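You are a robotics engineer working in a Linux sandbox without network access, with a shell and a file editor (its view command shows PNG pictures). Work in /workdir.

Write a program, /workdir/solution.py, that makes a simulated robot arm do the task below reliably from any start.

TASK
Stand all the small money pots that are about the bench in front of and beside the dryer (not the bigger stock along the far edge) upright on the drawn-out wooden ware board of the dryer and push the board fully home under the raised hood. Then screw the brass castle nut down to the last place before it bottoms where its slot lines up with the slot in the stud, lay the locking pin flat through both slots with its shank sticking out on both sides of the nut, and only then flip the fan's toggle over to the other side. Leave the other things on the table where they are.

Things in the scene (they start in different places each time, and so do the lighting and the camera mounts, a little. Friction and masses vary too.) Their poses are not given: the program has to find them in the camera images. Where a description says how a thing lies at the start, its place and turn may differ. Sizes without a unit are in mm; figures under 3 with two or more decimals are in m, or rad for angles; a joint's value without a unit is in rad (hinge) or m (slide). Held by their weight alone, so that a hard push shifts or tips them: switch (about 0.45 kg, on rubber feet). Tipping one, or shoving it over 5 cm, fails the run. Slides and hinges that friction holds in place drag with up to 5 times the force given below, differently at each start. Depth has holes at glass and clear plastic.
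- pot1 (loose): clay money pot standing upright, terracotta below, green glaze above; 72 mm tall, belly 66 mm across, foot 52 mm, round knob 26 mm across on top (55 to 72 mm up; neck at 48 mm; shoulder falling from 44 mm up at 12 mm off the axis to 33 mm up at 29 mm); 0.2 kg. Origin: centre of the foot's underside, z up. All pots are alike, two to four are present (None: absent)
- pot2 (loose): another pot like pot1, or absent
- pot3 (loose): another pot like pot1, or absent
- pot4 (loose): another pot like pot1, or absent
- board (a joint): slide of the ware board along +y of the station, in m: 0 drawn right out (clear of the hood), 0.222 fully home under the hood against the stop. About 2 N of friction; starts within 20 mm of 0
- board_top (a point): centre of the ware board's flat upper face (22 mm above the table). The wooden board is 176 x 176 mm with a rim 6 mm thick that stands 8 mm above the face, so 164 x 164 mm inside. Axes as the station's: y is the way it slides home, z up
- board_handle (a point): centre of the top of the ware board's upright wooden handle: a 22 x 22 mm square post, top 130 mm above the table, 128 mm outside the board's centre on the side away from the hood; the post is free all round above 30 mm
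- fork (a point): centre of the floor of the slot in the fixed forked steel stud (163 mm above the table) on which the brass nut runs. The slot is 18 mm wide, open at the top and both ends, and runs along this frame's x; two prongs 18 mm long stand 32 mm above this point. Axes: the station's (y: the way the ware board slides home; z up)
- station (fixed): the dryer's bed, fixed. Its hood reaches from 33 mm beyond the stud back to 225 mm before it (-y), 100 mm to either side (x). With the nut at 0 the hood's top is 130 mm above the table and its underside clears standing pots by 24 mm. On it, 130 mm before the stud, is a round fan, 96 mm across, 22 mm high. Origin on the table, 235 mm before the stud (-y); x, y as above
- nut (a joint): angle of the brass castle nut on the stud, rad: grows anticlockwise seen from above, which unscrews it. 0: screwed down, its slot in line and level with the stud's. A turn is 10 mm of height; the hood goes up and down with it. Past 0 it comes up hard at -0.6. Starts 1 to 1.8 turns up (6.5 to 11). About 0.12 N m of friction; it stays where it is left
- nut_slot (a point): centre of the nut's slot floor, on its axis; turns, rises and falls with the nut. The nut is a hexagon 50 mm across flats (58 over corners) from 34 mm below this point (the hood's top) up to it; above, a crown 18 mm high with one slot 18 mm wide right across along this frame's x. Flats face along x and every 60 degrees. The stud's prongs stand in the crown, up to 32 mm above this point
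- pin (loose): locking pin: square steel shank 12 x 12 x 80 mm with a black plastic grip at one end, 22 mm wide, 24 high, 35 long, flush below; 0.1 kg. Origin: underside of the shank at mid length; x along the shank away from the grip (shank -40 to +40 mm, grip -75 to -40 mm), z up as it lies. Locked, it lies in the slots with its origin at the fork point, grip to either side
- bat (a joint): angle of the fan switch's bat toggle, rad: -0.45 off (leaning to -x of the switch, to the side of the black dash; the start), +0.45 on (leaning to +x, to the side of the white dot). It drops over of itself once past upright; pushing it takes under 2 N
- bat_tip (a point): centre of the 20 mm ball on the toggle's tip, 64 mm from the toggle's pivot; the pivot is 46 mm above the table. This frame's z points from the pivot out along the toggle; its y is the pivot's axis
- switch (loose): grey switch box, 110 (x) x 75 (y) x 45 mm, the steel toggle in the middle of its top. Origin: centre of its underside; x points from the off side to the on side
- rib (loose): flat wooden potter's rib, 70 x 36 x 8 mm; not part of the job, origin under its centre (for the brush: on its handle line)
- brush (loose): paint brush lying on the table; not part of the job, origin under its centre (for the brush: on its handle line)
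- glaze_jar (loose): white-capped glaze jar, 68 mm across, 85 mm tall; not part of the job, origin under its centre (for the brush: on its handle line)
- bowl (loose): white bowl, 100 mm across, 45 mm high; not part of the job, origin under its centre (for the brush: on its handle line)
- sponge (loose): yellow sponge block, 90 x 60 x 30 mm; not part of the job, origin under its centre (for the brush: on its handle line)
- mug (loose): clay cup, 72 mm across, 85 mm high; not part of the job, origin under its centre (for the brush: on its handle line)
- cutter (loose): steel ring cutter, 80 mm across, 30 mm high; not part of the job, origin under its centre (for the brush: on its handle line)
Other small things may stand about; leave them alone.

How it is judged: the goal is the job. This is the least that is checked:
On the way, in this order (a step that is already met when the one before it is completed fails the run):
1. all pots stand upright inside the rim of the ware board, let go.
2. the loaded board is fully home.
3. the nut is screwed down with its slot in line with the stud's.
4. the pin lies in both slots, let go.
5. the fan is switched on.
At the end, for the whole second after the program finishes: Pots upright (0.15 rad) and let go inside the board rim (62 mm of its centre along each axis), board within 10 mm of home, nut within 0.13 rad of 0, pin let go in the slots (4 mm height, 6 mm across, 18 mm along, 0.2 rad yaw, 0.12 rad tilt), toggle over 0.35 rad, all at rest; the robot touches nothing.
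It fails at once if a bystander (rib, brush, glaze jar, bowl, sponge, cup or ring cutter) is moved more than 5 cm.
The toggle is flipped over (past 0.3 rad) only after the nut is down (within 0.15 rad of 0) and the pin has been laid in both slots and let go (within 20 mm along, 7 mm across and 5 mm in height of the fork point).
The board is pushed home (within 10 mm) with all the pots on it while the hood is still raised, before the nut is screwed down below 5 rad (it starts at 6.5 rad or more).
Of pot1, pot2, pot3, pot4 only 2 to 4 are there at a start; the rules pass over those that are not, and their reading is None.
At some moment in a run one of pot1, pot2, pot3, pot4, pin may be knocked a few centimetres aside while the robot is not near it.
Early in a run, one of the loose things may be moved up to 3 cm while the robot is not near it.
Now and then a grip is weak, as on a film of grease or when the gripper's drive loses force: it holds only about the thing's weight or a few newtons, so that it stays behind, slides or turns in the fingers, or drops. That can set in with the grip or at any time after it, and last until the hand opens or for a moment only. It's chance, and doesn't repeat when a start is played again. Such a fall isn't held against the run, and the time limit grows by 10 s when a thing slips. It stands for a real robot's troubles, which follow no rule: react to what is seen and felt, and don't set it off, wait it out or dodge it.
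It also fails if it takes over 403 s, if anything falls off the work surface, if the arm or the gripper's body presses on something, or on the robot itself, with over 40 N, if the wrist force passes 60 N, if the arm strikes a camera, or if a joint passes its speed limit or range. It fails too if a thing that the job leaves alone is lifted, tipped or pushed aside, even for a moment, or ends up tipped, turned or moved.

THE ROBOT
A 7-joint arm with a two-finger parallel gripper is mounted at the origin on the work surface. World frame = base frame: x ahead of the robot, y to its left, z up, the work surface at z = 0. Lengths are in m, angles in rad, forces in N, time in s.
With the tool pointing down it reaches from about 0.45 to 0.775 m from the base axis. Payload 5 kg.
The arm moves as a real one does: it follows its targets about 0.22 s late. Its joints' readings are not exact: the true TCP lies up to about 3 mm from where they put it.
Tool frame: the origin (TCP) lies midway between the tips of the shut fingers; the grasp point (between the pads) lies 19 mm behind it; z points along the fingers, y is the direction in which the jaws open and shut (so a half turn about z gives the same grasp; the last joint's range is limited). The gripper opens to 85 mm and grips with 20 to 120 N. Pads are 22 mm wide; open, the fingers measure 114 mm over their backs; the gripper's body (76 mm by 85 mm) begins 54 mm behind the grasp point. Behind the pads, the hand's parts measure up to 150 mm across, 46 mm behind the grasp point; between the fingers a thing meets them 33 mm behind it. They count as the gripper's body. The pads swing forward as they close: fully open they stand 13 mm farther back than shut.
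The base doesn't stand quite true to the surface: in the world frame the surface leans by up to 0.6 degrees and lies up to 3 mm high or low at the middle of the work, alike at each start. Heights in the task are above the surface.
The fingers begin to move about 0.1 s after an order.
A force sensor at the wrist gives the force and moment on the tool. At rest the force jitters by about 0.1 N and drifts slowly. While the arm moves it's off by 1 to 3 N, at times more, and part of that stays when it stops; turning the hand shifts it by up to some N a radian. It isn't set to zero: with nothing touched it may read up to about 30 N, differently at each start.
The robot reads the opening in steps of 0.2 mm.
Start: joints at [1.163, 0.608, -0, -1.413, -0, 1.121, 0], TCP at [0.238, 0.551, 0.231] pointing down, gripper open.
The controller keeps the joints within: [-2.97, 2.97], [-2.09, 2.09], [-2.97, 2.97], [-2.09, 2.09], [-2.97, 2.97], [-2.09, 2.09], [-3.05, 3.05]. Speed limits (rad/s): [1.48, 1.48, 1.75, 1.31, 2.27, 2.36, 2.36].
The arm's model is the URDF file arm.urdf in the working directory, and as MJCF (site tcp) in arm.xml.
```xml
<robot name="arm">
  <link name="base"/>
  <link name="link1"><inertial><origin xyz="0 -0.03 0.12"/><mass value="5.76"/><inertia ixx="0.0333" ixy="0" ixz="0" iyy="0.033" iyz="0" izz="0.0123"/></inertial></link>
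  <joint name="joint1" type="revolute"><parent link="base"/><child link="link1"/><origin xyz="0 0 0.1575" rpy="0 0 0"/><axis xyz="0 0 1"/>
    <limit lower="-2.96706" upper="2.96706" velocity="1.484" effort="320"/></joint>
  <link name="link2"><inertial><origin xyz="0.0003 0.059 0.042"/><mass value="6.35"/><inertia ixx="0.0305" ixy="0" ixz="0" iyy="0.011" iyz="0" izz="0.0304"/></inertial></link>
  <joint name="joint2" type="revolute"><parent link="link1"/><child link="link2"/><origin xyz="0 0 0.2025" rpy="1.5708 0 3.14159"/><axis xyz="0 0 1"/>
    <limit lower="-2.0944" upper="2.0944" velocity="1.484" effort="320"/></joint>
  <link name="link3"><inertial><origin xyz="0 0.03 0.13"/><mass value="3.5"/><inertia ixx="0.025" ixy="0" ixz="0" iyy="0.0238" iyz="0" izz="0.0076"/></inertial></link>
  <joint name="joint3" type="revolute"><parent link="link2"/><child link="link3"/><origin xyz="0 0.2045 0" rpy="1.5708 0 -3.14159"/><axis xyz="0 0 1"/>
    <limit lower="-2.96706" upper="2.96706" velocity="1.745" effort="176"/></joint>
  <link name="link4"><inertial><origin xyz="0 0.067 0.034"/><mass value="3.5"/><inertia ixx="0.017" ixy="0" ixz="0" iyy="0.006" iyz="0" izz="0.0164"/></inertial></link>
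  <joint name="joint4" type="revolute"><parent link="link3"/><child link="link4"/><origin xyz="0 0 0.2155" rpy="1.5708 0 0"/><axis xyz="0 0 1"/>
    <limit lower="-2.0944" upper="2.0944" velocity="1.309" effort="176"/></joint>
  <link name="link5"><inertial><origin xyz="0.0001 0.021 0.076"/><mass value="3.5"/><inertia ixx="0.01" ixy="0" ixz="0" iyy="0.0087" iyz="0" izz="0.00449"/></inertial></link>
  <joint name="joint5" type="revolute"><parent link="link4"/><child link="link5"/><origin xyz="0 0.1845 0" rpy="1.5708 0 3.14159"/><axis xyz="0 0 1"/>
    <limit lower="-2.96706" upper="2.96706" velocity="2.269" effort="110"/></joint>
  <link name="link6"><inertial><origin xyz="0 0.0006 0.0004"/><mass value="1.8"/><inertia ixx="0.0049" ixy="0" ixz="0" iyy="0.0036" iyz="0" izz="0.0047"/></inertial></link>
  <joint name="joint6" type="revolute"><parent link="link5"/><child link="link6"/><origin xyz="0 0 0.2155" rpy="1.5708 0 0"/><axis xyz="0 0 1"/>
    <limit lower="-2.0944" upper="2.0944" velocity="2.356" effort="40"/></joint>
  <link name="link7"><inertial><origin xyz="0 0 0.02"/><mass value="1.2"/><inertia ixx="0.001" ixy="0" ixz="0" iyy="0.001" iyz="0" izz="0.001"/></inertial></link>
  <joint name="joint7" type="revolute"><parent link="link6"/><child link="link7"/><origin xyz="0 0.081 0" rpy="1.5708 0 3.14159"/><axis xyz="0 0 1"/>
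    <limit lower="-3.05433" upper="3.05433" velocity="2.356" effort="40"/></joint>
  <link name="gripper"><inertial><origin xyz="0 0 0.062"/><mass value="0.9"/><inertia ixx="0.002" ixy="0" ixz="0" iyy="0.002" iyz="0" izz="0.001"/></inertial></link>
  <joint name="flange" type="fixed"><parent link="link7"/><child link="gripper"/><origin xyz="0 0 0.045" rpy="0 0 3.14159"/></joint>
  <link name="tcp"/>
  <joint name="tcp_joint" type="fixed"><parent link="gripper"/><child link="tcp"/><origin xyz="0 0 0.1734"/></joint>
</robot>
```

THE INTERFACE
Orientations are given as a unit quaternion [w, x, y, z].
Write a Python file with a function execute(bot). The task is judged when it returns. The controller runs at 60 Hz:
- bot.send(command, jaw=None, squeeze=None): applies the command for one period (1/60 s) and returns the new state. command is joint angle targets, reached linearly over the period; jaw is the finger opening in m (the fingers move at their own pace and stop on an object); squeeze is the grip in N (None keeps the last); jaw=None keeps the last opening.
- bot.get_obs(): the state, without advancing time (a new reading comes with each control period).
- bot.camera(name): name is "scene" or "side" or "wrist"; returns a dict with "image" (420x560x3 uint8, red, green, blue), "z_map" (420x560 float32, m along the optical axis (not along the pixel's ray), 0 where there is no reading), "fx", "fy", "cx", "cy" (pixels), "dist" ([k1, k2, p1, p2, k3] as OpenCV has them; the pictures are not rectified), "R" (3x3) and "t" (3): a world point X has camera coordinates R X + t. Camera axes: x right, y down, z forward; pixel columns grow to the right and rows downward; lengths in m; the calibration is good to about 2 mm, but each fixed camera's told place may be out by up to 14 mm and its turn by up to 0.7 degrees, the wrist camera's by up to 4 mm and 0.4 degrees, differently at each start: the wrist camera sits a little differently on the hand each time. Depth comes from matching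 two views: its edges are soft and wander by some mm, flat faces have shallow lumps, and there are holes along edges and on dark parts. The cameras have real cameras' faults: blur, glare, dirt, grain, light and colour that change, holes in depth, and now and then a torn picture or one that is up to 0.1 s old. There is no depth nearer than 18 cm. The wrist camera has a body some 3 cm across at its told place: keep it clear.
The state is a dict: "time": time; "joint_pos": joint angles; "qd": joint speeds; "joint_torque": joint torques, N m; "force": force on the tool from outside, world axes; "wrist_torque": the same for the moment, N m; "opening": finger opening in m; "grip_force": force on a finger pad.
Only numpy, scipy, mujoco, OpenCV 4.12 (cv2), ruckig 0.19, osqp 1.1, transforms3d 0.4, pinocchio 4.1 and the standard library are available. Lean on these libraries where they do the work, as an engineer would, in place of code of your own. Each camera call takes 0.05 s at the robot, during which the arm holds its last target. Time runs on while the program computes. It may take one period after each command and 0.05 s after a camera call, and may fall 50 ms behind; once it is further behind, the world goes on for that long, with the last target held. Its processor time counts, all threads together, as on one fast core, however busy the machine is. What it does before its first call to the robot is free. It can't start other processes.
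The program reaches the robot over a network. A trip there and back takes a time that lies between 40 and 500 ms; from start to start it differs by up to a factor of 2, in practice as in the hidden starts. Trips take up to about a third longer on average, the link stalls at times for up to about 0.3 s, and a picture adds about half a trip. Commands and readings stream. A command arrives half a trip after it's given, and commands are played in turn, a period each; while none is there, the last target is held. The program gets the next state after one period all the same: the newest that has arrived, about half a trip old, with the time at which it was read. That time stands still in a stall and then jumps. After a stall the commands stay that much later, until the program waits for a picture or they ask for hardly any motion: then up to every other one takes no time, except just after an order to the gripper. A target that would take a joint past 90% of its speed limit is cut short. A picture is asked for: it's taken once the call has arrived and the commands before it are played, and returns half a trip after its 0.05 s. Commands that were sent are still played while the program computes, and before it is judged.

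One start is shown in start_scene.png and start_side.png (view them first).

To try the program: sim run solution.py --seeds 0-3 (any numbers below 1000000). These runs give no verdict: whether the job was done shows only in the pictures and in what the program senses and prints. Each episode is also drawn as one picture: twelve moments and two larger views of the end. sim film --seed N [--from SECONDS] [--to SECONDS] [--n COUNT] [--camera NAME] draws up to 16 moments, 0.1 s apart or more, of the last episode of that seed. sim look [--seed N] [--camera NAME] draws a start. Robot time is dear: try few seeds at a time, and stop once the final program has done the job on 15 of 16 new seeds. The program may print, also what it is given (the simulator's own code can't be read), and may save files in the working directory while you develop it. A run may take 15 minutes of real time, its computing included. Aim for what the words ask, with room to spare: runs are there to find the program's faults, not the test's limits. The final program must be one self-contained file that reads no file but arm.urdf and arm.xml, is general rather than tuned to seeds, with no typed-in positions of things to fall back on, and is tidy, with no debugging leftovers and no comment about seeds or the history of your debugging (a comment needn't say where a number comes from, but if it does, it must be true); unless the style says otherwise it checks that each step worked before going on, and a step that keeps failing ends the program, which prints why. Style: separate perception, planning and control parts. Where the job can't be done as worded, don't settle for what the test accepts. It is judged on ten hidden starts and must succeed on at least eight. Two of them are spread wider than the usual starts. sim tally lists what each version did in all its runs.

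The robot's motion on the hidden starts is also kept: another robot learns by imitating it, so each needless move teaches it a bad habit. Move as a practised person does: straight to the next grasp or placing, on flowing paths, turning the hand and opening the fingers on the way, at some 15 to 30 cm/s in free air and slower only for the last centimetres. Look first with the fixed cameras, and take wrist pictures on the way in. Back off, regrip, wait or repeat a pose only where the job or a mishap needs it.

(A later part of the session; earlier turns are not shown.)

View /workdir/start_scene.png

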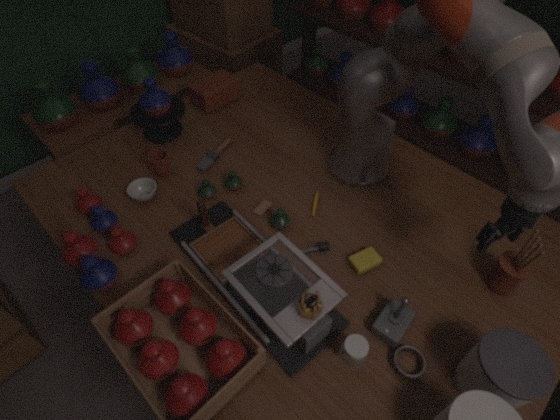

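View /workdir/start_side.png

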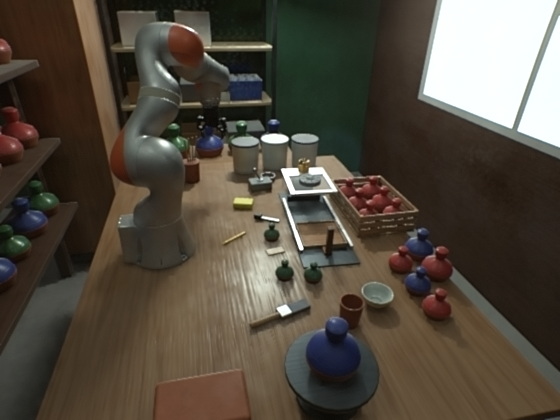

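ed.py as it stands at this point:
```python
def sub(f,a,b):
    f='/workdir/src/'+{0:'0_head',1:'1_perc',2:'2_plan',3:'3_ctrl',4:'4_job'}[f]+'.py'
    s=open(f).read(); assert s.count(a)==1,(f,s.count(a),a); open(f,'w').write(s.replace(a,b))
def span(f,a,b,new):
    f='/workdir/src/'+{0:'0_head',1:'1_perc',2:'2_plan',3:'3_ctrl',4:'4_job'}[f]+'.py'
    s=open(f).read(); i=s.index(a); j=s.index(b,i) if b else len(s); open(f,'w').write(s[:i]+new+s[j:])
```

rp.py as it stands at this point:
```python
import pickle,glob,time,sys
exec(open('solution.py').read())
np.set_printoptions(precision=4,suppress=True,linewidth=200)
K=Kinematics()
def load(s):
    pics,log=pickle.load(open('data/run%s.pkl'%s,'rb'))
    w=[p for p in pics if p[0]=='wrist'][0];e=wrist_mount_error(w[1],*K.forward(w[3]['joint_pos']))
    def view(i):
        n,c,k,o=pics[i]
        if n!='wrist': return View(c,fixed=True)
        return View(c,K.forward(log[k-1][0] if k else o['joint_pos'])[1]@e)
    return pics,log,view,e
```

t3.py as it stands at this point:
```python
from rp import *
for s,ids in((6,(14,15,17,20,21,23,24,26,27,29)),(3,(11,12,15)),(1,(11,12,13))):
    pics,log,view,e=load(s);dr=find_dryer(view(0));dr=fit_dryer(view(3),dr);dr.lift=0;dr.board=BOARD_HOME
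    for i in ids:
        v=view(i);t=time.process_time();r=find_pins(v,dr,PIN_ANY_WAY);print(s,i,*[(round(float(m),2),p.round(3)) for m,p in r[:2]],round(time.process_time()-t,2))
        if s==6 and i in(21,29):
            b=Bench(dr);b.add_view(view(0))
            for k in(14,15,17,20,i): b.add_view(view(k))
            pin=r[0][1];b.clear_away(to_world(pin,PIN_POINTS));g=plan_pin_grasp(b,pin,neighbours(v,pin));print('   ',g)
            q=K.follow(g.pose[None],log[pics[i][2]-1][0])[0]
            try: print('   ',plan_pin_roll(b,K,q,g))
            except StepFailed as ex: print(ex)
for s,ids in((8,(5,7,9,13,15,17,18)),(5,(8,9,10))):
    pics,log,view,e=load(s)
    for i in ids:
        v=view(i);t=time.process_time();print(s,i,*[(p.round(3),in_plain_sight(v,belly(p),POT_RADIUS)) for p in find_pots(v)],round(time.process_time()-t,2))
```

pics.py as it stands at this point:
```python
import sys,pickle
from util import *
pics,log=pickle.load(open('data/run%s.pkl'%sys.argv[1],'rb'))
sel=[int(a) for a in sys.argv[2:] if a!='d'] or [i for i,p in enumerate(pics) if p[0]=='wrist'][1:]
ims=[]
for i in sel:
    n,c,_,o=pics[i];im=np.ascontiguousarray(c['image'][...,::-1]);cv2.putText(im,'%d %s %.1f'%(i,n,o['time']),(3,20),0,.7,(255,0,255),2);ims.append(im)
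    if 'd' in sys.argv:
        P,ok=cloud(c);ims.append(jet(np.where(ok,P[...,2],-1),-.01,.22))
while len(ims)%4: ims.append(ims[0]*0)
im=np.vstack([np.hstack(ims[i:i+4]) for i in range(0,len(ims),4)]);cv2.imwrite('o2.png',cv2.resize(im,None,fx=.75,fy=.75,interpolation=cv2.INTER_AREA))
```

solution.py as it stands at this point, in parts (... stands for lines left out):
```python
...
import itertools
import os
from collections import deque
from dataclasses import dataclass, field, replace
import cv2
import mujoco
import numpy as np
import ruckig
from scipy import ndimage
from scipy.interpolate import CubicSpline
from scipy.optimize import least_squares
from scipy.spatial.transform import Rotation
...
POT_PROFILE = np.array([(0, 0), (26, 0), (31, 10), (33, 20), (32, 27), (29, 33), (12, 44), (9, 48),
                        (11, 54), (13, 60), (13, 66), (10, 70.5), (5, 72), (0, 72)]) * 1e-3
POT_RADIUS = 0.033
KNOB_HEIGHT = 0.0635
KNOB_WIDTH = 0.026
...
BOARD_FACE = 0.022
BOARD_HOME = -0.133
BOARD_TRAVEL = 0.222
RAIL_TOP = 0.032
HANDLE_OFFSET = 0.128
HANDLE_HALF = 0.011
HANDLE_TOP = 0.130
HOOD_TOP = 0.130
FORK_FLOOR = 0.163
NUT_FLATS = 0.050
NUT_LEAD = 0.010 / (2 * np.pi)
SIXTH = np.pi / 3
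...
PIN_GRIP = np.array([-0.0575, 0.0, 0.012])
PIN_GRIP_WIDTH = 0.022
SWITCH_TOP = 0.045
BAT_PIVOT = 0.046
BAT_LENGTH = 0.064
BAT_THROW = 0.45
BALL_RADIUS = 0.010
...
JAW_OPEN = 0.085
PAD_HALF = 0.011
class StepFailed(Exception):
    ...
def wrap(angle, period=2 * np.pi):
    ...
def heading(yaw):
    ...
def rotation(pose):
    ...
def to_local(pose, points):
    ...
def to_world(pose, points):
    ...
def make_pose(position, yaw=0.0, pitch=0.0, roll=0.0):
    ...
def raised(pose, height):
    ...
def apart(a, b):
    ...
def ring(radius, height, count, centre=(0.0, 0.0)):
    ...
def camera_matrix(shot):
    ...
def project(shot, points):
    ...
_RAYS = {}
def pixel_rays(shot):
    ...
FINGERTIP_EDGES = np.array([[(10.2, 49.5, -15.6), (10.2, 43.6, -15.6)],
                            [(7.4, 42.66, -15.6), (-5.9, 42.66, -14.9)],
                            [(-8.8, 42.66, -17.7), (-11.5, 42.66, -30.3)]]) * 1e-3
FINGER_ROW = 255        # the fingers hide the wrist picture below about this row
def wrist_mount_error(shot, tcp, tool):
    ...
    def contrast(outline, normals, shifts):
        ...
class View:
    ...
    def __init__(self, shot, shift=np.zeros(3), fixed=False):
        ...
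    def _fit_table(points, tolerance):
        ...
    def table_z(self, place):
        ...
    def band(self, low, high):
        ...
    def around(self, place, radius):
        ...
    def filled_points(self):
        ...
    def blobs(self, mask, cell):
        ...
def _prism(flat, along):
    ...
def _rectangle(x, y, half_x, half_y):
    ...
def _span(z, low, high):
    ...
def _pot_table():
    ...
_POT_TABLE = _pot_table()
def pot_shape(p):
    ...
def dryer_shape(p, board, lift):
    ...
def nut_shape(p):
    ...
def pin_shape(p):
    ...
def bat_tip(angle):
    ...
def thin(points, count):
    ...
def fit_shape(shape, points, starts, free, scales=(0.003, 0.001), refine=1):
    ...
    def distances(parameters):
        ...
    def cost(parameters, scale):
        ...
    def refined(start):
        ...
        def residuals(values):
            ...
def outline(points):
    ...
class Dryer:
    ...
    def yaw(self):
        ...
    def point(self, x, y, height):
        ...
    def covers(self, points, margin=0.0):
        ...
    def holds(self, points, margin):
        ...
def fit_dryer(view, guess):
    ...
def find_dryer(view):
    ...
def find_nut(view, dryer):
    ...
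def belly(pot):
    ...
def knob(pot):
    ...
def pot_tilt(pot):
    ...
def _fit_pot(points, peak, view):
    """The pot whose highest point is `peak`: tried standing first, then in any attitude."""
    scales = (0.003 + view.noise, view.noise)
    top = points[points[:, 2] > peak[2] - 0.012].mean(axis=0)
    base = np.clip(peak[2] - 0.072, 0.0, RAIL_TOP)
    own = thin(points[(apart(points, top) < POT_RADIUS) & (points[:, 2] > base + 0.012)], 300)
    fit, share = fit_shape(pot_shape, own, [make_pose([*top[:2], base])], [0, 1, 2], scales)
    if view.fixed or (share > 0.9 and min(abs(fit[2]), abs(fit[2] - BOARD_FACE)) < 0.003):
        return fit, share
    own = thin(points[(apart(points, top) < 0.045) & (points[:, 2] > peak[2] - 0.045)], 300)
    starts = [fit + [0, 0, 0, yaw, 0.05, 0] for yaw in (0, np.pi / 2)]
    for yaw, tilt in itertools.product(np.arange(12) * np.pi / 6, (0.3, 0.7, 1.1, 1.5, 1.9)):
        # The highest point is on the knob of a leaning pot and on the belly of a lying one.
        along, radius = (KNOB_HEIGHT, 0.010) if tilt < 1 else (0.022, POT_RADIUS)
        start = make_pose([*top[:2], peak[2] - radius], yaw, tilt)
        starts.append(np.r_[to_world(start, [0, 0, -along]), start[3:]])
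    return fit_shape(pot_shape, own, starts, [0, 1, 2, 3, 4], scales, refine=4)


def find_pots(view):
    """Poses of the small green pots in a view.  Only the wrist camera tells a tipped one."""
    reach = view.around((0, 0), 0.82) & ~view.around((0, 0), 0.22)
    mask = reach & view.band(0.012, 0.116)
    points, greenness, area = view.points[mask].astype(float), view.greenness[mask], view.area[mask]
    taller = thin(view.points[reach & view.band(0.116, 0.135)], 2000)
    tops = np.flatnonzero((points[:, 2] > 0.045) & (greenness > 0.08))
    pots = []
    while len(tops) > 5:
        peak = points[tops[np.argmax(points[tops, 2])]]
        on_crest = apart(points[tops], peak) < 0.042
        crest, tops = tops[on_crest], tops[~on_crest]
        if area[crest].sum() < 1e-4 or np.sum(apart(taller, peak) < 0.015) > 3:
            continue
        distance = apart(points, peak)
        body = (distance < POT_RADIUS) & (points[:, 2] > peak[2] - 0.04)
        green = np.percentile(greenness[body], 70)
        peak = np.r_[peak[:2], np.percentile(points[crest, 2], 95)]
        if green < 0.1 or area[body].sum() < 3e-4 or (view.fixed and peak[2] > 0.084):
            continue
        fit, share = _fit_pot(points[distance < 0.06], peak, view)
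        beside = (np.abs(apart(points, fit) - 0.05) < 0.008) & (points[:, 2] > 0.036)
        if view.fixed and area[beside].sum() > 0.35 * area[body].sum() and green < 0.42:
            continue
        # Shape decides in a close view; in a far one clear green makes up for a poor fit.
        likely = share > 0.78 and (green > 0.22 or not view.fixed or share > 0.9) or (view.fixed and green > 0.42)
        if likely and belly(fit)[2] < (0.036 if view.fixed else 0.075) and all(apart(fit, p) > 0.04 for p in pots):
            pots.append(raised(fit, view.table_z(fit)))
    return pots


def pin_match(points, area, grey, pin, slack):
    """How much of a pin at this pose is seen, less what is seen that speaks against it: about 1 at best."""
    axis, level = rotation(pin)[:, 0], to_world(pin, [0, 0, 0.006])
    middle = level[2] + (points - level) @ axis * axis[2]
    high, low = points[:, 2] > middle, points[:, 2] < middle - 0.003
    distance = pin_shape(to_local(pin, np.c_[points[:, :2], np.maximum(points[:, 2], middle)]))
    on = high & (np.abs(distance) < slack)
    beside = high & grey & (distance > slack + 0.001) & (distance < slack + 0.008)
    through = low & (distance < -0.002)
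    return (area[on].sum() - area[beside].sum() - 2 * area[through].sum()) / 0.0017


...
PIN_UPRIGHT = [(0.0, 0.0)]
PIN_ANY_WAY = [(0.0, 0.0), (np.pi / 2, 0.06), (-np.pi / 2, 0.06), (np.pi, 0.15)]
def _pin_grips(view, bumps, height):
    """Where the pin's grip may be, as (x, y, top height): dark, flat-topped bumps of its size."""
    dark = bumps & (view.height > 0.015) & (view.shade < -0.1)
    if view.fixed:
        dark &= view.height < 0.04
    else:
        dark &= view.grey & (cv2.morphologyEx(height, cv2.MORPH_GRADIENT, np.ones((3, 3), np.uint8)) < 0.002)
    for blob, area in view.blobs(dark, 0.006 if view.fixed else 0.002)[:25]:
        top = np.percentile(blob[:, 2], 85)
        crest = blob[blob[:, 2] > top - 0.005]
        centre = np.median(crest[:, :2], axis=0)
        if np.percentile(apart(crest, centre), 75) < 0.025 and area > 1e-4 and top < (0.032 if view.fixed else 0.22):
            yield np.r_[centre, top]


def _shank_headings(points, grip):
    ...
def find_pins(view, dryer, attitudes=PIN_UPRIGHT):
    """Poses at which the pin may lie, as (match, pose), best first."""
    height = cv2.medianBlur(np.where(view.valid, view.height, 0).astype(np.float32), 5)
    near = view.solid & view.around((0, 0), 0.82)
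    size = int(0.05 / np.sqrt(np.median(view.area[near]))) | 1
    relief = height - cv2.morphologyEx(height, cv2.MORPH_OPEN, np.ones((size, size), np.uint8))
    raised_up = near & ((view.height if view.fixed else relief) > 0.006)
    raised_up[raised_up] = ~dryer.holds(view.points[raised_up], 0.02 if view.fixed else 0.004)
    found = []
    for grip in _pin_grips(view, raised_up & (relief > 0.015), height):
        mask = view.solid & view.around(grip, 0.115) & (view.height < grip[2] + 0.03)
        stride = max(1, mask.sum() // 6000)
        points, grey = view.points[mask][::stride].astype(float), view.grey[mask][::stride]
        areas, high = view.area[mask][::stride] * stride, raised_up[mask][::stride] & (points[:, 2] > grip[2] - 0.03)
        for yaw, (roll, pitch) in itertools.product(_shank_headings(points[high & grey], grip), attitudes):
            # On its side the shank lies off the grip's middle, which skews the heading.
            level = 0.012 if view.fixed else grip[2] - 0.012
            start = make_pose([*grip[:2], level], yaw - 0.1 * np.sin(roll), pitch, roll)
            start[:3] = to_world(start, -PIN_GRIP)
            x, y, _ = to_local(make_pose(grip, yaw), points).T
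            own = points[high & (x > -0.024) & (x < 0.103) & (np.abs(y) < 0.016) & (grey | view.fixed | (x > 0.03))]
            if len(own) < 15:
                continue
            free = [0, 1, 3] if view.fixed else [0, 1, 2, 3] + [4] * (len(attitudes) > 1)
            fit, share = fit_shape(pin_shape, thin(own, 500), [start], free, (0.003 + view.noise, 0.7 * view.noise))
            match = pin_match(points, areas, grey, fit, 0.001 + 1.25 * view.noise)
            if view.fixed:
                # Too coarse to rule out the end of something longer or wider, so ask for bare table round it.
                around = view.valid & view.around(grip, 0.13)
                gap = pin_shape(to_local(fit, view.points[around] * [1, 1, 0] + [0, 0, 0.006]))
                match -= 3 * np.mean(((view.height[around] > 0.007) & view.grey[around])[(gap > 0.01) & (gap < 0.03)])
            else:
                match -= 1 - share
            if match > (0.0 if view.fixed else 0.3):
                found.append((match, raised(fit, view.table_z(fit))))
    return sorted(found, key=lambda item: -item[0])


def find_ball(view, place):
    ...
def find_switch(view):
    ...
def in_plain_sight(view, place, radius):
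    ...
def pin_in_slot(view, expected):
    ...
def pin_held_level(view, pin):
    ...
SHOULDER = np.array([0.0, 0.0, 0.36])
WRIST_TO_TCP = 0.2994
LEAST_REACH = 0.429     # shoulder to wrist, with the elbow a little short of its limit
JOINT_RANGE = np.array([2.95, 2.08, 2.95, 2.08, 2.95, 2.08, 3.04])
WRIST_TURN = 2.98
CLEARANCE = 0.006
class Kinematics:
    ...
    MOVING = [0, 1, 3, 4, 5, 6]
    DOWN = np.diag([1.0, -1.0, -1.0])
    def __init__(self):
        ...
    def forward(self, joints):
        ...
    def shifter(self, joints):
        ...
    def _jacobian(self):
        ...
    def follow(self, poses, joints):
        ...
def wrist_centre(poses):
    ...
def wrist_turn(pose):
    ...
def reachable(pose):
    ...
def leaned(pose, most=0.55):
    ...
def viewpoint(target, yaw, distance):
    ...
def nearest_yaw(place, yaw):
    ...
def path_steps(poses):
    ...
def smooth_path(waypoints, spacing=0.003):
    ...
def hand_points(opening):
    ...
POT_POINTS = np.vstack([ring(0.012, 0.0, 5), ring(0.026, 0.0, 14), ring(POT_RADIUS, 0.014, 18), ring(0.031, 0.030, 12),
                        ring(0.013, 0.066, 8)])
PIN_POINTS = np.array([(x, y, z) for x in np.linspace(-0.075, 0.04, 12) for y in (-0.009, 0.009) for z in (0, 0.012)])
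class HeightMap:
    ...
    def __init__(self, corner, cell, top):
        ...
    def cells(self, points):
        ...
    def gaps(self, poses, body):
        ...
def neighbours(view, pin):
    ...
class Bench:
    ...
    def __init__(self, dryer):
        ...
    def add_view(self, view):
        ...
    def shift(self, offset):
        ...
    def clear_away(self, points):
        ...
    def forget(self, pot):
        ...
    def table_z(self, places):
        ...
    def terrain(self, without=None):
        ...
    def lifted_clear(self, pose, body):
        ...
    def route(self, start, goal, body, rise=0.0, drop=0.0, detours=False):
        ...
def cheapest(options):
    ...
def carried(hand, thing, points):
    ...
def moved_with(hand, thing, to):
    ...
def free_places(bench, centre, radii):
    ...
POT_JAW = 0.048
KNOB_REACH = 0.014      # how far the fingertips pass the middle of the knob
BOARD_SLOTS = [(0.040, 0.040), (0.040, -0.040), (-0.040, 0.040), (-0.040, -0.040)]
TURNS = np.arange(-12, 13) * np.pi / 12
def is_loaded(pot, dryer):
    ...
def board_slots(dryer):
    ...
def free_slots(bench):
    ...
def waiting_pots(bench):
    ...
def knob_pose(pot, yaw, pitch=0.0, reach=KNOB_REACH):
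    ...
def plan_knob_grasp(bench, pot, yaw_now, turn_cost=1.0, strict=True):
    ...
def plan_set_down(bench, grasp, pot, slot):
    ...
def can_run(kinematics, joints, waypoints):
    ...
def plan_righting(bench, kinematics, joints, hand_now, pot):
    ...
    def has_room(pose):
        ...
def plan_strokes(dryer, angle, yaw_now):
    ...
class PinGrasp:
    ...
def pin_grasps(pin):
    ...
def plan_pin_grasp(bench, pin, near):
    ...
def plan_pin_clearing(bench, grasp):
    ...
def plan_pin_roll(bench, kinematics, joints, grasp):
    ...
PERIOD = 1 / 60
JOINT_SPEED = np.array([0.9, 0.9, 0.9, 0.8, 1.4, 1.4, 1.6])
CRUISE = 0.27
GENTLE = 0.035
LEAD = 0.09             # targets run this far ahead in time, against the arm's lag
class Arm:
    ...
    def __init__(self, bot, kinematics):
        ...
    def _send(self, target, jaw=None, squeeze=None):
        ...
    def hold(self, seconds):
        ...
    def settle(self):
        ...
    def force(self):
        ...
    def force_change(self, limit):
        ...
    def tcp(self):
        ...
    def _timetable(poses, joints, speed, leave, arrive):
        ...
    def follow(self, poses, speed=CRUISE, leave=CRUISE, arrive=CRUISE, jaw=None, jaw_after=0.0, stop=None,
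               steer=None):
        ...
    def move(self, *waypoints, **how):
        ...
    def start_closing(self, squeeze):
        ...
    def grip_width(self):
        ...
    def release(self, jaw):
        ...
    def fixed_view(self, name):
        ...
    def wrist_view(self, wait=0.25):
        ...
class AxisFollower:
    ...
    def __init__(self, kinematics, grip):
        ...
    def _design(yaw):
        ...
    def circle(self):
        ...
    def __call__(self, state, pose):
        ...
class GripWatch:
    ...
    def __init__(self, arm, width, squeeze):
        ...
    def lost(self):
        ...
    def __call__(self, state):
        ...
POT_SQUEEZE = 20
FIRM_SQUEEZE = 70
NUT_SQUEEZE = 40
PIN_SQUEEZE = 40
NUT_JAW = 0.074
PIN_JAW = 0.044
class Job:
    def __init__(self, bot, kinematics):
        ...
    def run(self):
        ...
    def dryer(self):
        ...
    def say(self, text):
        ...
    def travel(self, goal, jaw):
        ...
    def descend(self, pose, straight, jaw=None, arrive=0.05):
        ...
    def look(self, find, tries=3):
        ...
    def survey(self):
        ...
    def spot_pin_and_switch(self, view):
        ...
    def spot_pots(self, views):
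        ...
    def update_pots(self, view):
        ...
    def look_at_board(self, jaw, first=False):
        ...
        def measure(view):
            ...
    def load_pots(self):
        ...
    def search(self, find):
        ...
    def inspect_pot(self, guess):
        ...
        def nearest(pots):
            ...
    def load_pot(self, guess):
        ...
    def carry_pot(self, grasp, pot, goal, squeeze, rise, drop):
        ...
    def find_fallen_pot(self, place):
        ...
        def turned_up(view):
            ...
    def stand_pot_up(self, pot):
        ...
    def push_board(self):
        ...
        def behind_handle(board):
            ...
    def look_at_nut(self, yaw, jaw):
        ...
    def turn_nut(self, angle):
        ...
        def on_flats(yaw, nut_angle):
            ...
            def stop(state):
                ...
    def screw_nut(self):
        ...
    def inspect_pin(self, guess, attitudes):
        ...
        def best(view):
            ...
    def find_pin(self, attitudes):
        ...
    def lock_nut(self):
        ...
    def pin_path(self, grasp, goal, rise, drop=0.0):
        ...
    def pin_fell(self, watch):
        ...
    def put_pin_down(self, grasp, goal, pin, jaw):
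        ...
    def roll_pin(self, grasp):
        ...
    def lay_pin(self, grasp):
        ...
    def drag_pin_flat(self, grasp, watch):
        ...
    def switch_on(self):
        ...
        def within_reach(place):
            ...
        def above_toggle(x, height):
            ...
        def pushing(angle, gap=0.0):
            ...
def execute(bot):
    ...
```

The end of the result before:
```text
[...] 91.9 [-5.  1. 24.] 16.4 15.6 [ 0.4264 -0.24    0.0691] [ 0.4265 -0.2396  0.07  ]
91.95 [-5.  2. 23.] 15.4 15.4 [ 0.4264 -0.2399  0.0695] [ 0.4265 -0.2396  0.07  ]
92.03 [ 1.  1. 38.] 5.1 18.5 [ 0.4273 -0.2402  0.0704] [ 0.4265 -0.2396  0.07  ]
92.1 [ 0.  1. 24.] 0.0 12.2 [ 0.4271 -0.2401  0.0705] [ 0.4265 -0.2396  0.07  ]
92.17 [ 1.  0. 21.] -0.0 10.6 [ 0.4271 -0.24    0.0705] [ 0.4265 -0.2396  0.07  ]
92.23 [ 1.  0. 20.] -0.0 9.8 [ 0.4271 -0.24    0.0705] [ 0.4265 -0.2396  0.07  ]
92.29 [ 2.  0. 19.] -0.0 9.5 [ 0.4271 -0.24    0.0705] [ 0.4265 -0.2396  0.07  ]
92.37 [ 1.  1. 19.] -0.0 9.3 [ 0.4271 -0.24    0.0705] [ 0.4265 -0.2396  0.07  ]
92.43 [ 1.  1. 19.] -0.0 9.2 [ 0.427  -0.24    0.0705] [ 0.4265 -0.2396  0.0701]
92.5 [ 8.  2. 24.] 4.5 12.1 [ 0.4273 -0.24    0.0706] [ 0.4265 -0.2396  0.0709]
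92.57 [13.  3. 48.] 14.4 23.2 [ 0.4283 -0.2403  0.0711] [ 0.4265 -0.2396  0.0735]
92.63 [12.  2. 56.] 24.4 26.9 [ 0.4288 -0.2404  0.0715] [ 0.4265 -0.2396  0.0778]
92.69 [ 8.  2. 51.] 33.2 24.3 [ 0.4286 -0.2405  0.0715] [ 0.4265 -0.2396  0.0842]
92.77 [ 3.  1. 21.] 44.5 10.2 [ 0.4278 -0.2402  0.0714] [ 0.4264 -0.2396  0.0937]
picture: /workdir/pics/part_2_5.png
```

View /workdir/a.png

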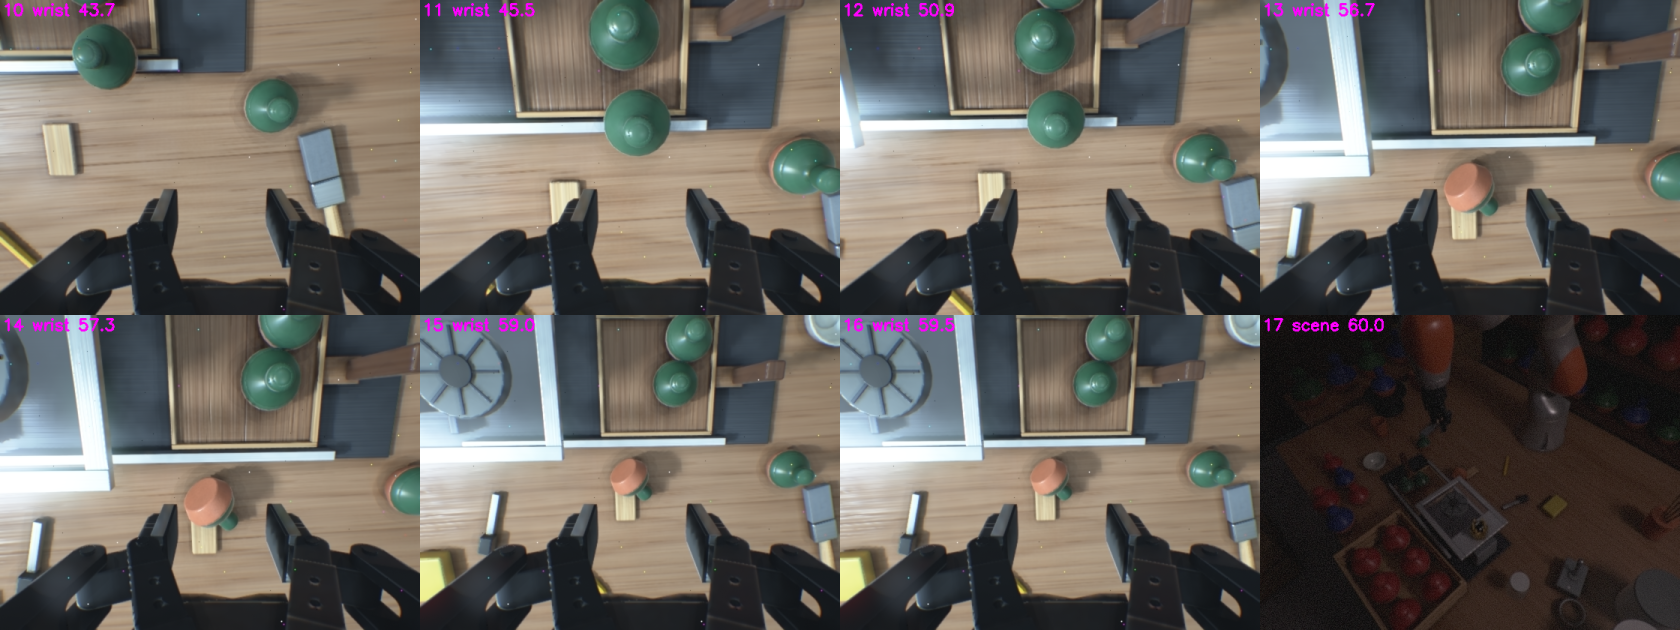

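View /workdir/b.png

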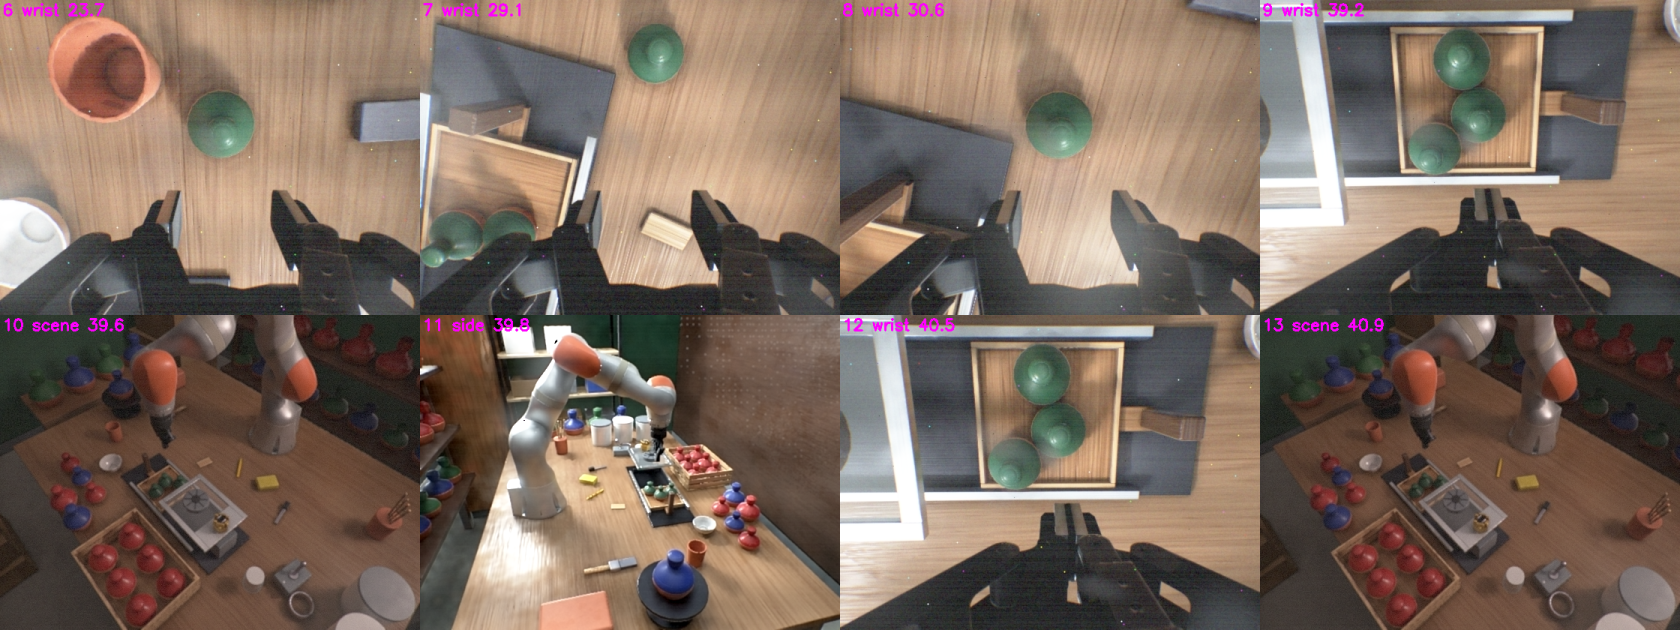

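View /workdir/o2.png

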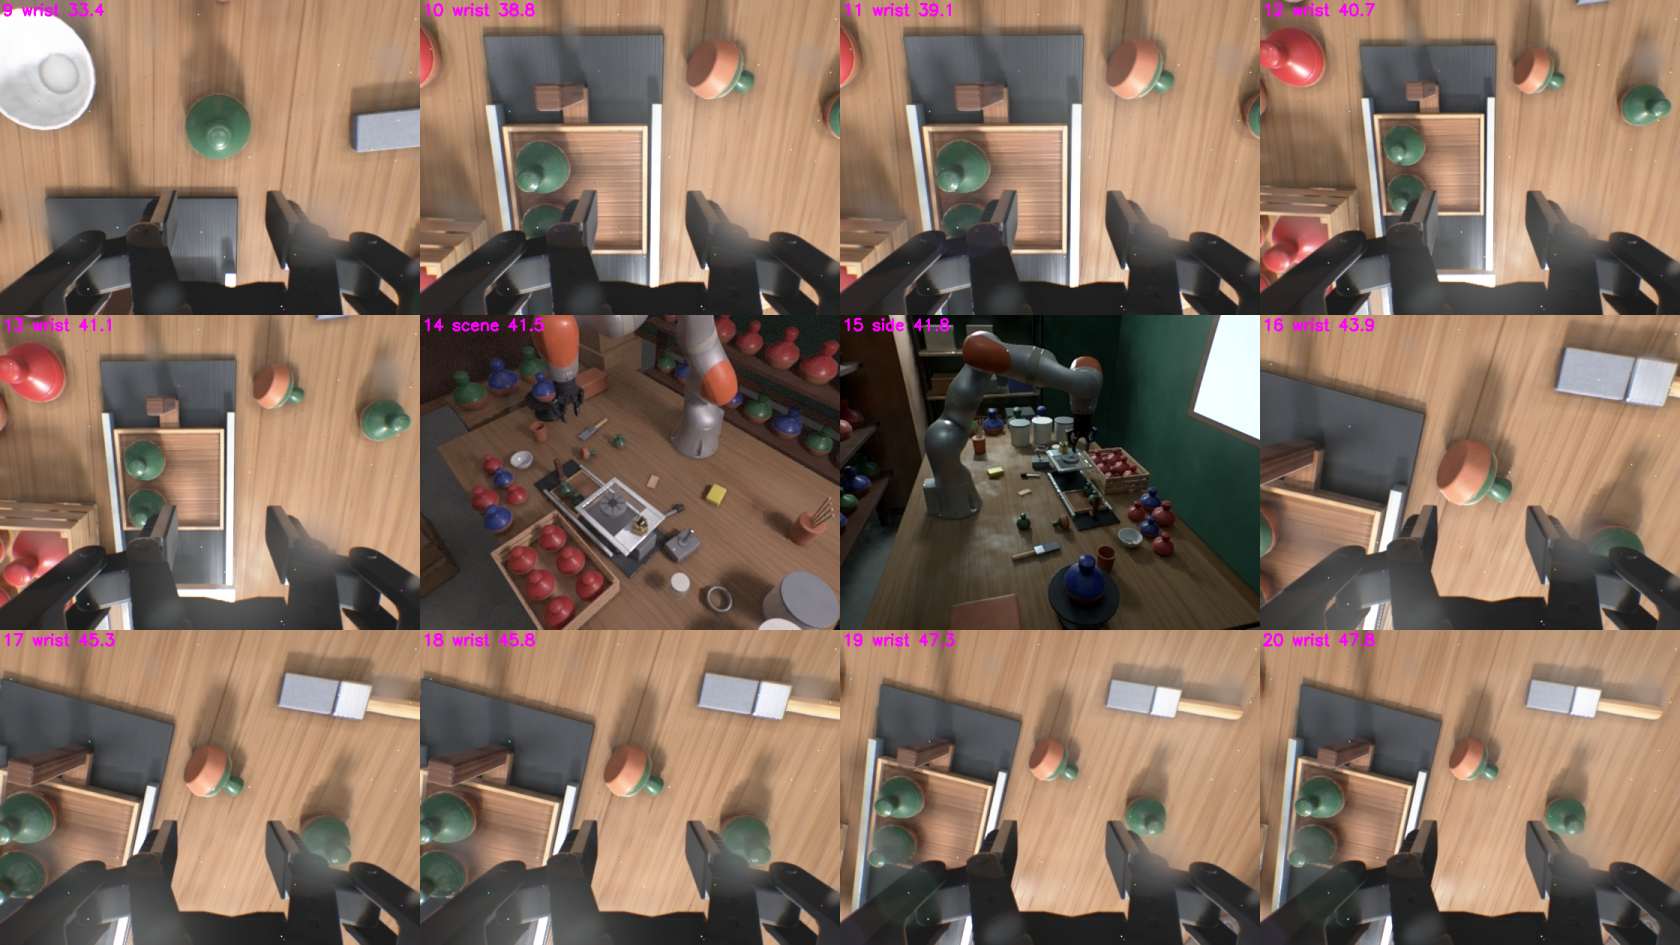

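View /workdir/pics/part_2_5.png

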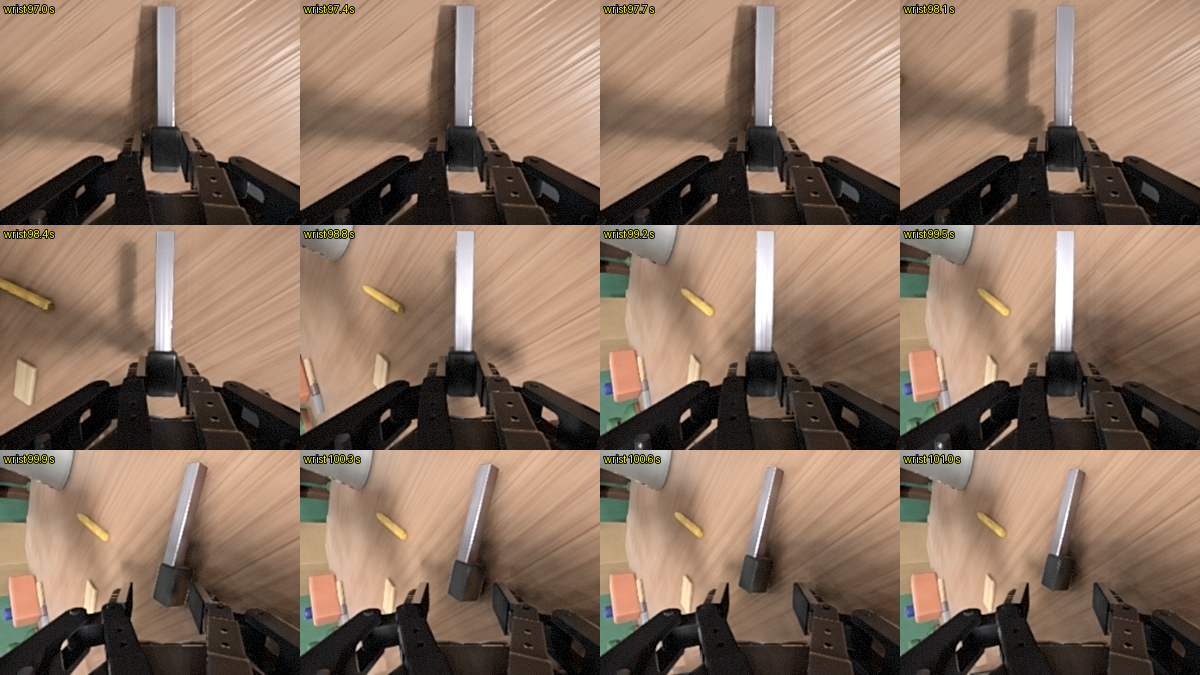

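```bash
cd /workdir; python3 - <<'E'
from ed import *
span(1,"def find_pots(view):","def pin_match",'''def find_pots(view):
    """Poses of the small green pots in a view.  Only the wrist camera tells a tipped one."""
    reach = view.around((0, 0), 0.82) & ~view.around((0, 0), 0.22)
    mask = reach & view.band(0.012, 0.116)
    points, greenness, area = view.points[mask].astype(float), view.greenness[mask], view.area[mask]
    taller = thin(view.points[reach & view.band(0.116, 0.135)], 2000)
    # A lying pot may show mostly its terracotta, so in a close view any top is tried.
    tops = np.flatnonzero((points[:, 2] > 0.045) & ((greenness > 0.08) | (not view.fixed)))
    pots = []
    while len(tops) > 5:
        peak = points[tops[np.argmax(points[tops, 2])]]
        on_crest = apart(points[tops], peak) < 0.042
        crest, tops = tops[on_crest], tops[~on_crest]
        if area[crest].sum() < 1e-4 or np.sum(apart(taller, peak) < 0.015) > 3:
            continue
        distance = apart(points, peak)
        body = (distance < POT_RADIUS) & (points[:, 2] > peak[2] - 0.04)
        green = np.percentile(greenness[body], 70)
        glazed = green > 0.1 or (not view.fixed and area[(distance < 0.07) & (greenness > 0.3)].sum() > 1.5e-4)
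        peak = np.r_[peak[:2], np.percentile(points[crest, 2], 95)]
        if not glazed or area[body].sum() < 3e-4 or (view.fixed and peak[2] > 0.084):
            continue
        fit, share = _fit_pot(points[distance < 0.07], peak, view)
        if view.fixed:
            # From afar, clear green makes up for a poor fit; without it the thing must fit well and stand alone.
            beside = (np.abs(apart(points, fit) - 0.05) < 0.008) & (points[:, 2] > 0.036)
            alone = area[beside].sum() < 0.35 * area[body].sum()
            likely = fit[2] < 0.014 and (green > 0.42 or (alone and share > (0.78 if green > 0.22 else 0.9)))
        else:
            likely = share > 0.78 and 0.012 < belly(fit)[2] < 0.075
        if likely and all(apart(belly(fit), belly(other)) > 0.04 for other in pots):
            pots.append(raised(fit, view.table_z(fit)))
    return pots


''')
sub(1,"(0.3, 0.7, 1.1, 1.5, 1.9)","(0.3, 0.7, 1.1, 1.5, 1.9, 2.2)")
span(1,"            # On its side the shank lies off","            x, y, _ = to_local(make_pose(grip",'''            # On its side the shank lies off the grip's middle, which skews the heading; its tip may rest on something.
            level = 0.012 if view.fixed else grip[2] - 0.012
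            starts = [make_pose([*grip[:2], level], yaw - skew * np.sin(roll), pitch - prop, roll)
                      for skew in (0.05, 0.1, 0.15) for prop in ((0.0, 0.09) if len(attitudes) > 1 else (0.0,))]
            starts = [np.r_[to_world(start, -PIN_GRIP), start[3:]] for start in starts]
''')
sub(1,"thin(own, 500), [start], free, (0.003 + view.noise, 0.7 * view.noise))","thin(own, 500), starts, free, (0.001 + view.noise, 0.7 * view.noise))")
E
cat src/[0-4]_*.py > solution.py;  cat > t3.py <<'E'
from rp import *
src=open('solution.py').read()
src=src.replace("        if view.fixed:\n            # From afar","        print('     ',peak,round(green,2),fit,share)\n        if view.fixed:\n            # From afar")
src=src.replace("        if np.percentile(apart(crest","        if view.fixed:print('  blob',centre,np.percentile(apart(crest, centre), 75),round(area*1e4,1),round(top,3))\n        if np.percentile(apart(crest").replace("            if match > (0.0","            if view.fixed:print('      ',fit,match)\n            if match > (0.0")
exec(src)
for s,ids in((6,(9,12)),(7,(13,15)),(8,(10,12,16,17,19))):
    pics,log,view,e=load(s)
    for i in ids:
        v=view(i);t=time.process_time();print(s,i,*[(p.round(3),in_plain_sight(v,belly(p),POT_RADIUS)) for p in find_pots(v)],round(time.process_time()-t,2))
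d=pickle.load(open('data/s_009.pkl','rb'));v=View(d['scene'][0],fixed=True);find_pins(v,find_dryer(v))
E
python3 t3.py | grep -v 'blob \[-\|blob \[ 0.[0-9 ]* -'; python3 pics.py 6 d 9 12
```

View /workdir/o2.png

```text
      [ 0.5453 -0.0735  0.0938] 0.47 [ 0.5666 -0.1062  0.0952  1.634   2.3648  0.    ] 0.30666666666666664
      [ 0.6537 -0.1042  0.0941] 0.52 [  0.6497  -0.1017   0.0217 -16.7365  -0.0075   0.    ] 0.6733333333333333
      [ 0.5824 -0.1144  0.0943] 0.53 [ 0.5864 -0.1203  0.022   2.684  -0.005   0.    ] 0.5866666666666667
6 9 0.1
      [ 0.5903 -0.1152  0.0941] 0.54 [ 0.5863 -0.1202  0.022  -9.6598 -0.0112  0.    ] 0.6066666666666667
      [ 0.6507 -0.0951  0.0942] 0.53 [ 0.6494 -0.1018  0.0215  1.2737 -0.0126  0.    ] 0.6566666666666666
      [ 0.5453 -0.0625  0.094 ] 0.47 [ 0.5456 -0.0656  0.0216 -0.8538  0.0329  0.    ] 0.7066666666666667
6 12 0.1
      [ 0.61   -0.1498  0.094 ] 0.65 [ 0.6102 -0.1478  0.0217  0.      0.      0.    ] 0.9733333333333334
      [ 0.6596 -0.1658  0.0687] 0.63 [  0.6112  -0.1483   0.0216 -10.6859   0.018    0.    ] 0.5733333333333334
7 13 (array([ 0.61 , -0.148,  0.021,  0.   ,  0.   ,  0.   ]), np.True_) 0.05
      [ 0.6715 -0.1734  0.0944] 0.6 [  0.672   -0.1685   0.0221 -10.8024   0.0114   0.    ] 0.73
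      [ 0.6115 -0.1501  0.0942] 0.64 [ 0.623  -0.1509  0.0649  6.0447  0.8504  0.    ] 0.32
      [ 0.4686 -0.3382  0.0725] 0.6 [ 0.461  -0.3377 -0.0002  0.      0.      0.    ] 0.9633333333333334
      [ 0.4588 -0.0758  0.0632] -0.18 [ 0.4798 -0.0613  0.0373  3.7777  1.9162  0.    ] 1.0
7 15 (array([ 0.461, -0.338, -0.   ,  0.   ,  0.   ,  0.   ]), np.True_) (array([ 0.48 , -0.061,  0.039,  3.778,  1.916,  0.   ]), np.True_) 0.11
      [ 0.667  -0.1641  0.0937] 0.53 [ 0.6708 -0.1559  0.0217  0.      0.      0.    ] 0.9966666666666667
      [ 0.4706 -0.2833  0.063 ] -0.08 [ 0.4934 -0.2839  0.0371  2.8967  1.9072  0.    ] 1.0
8 10 (array([ 0.671, -0.156,  0.021,  0.   ,  0.   ,  0.   ]), np.False_) (array([ 0.493, -0.284,  0.038,  2.897,  1.907,  0.   ]), np.True_) 0.04
      [ 0.6675 -0.1533  0.0936] 0.57 [ 0.6699 -0.1554  0.0216  0.      0.      0.    ] 0.9733333333333334
      [ 0.2979 -0.2336  0.0729] 0.54 [ 0.2964 -0.2376 -0.0001  0.      0.      0.    ] 0.9633333333333334
      [ 0.6616 -0.093   0.0631] 0.54 [ 0.6463 -0.1245  0.0223 -1.8411  0.0138  0.    ] 0.38333333333333336
      [ 0.4693 -0.2748  0.0631] -0.08 [ 0.4916 -0.2834  0.0373  2.8879  1.9136  0.    ] 0.9933333333333333
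8 12 (array([ 0.67 , -0.155,  0.021,  0.   ,  0.   ,  0.   ]), np.True_) (array([ 0.296, -0.238,  0.003,  0.   ,  0.   ,  0.   ]), np.True_) (array([ 0.492, -0.283,  0.038,  2.888,  1.914,  0.   ]), np.True_) 0.08
      [ 0.4713 -0.2792  0.0629] -0.06 [ 0.4939 -0.2827  0.0372  2.8852  1.9093  0.    ] 1.0
      [ 0.6425 -0.1594  0.0539] 0.01 [ 0.6318 -0.1861 -0.0132  0.7444  0.4808  0.    ] 0.36333333333333334
8 16 (array([ 0.494, -0.283,  0.037,  2.885,  1.909,  0.   ]), np.True_) 0.06
      [ 0.6639 -0.1597  0.0919] 0.49 [ 0.6704 -0.1554  0.0215  0.      0.      0.    ] 0.9933333333333333
      [ 0.301  -0.2333  0.0724] 0.38 [ 0.2975 -0.2364 -0.0004  0.      0.      0.    ] 0.99
      [ 0.469  -0.2759  0.0628] -0.04 [ 0.4934 -0.2825  0.0365  2.9107  1.8924  0.    ] 0.9933333333333333
      [ 0.6759 -0.1008  0.0558] 0.23 [ 0.6544 -0.1296  0.017   2.0753 -0.4777  0.    ] 0.36666666666666664
8 17 (array([ 0.67 , -0.155,  0.02 ,  0.   ,  0.   ,  0.   ]), np.False_) (array([ 0.298, -0.236,  0.002,  0.   ,  0.   ,  0.   ]), np.False_) (array([ 0.493, -0.283,  0.036,  2.911,  1.892,  0.   ]), np.True_) 0.09
      [ 0.6688 -0.1576  0.0933] 0.53 [ 0.6696 -0.1555  0.0214  0.      0.      0.    ] 0.9966666666666667
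      [ 0.6669 -0.0866  0.0875] 0.34 [ 0.6623 -0.102   0.0529  4.8223  0.7272  0.    ] 0.51
      [ 0.2967 -0.2403  0.0726] 0.51 [ 0.2959 -0.2363 -0.      0.      0.      0.    ] 0.9966666666666667
      [ 0.4784 -0.2836  0.0629] -0.08 [ 0.4926 -0.2841  0.0363  2.8456  1.8831  0.    ] 0.9933333333333333
8 19 (array([ 0.67 , -0.155,  0.02 ,  0.   ,  0.   ,  0.   ]), np.True_) (array([ 0.296, -0.236,  0.002,  0.   ,  0.   ,  0.   ]), np.False_) (array([ 0.493, -0.284,  0.036,  2.846,  1.883,  0.   ]), np.True_) 0.08
  blob [0.4154 0.1029] 0.023735402342922325 14.4 0.037
  blob [0.5491 0.5   ] 0.051981008177071165 12.5 0.025
       [ 0.4407 -0.4123  0.      0.2296  0.      0.    ] 0.5106794820742661
       [ 0.4371 -0.4362  0.      6.1215  0.      0.    ] -0.015690232267474236
  blob [0.378  0.1646] 0.01010714729992304 4.3 0.024
       [0.41   0.117  0.     5.3049 0.     0.    ] -0.5852898087821493
       [ 0.3909 -0.4191  0.      3.1393  0.      0.    ] 0.1605499760214104
       [ 0.3962 -0.4459 -0.      3.5526  0.      0.    ] -0.12895185985262425
  blob [0.1418 0.5787] 0.007035918721862353 1.7 0.035
  blob [0.5541 0.4347] 0.006615482255173114 1.5 0.034
  blob [0.6373 0.3466] 0.009337383906825057 1.3 0.038
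```

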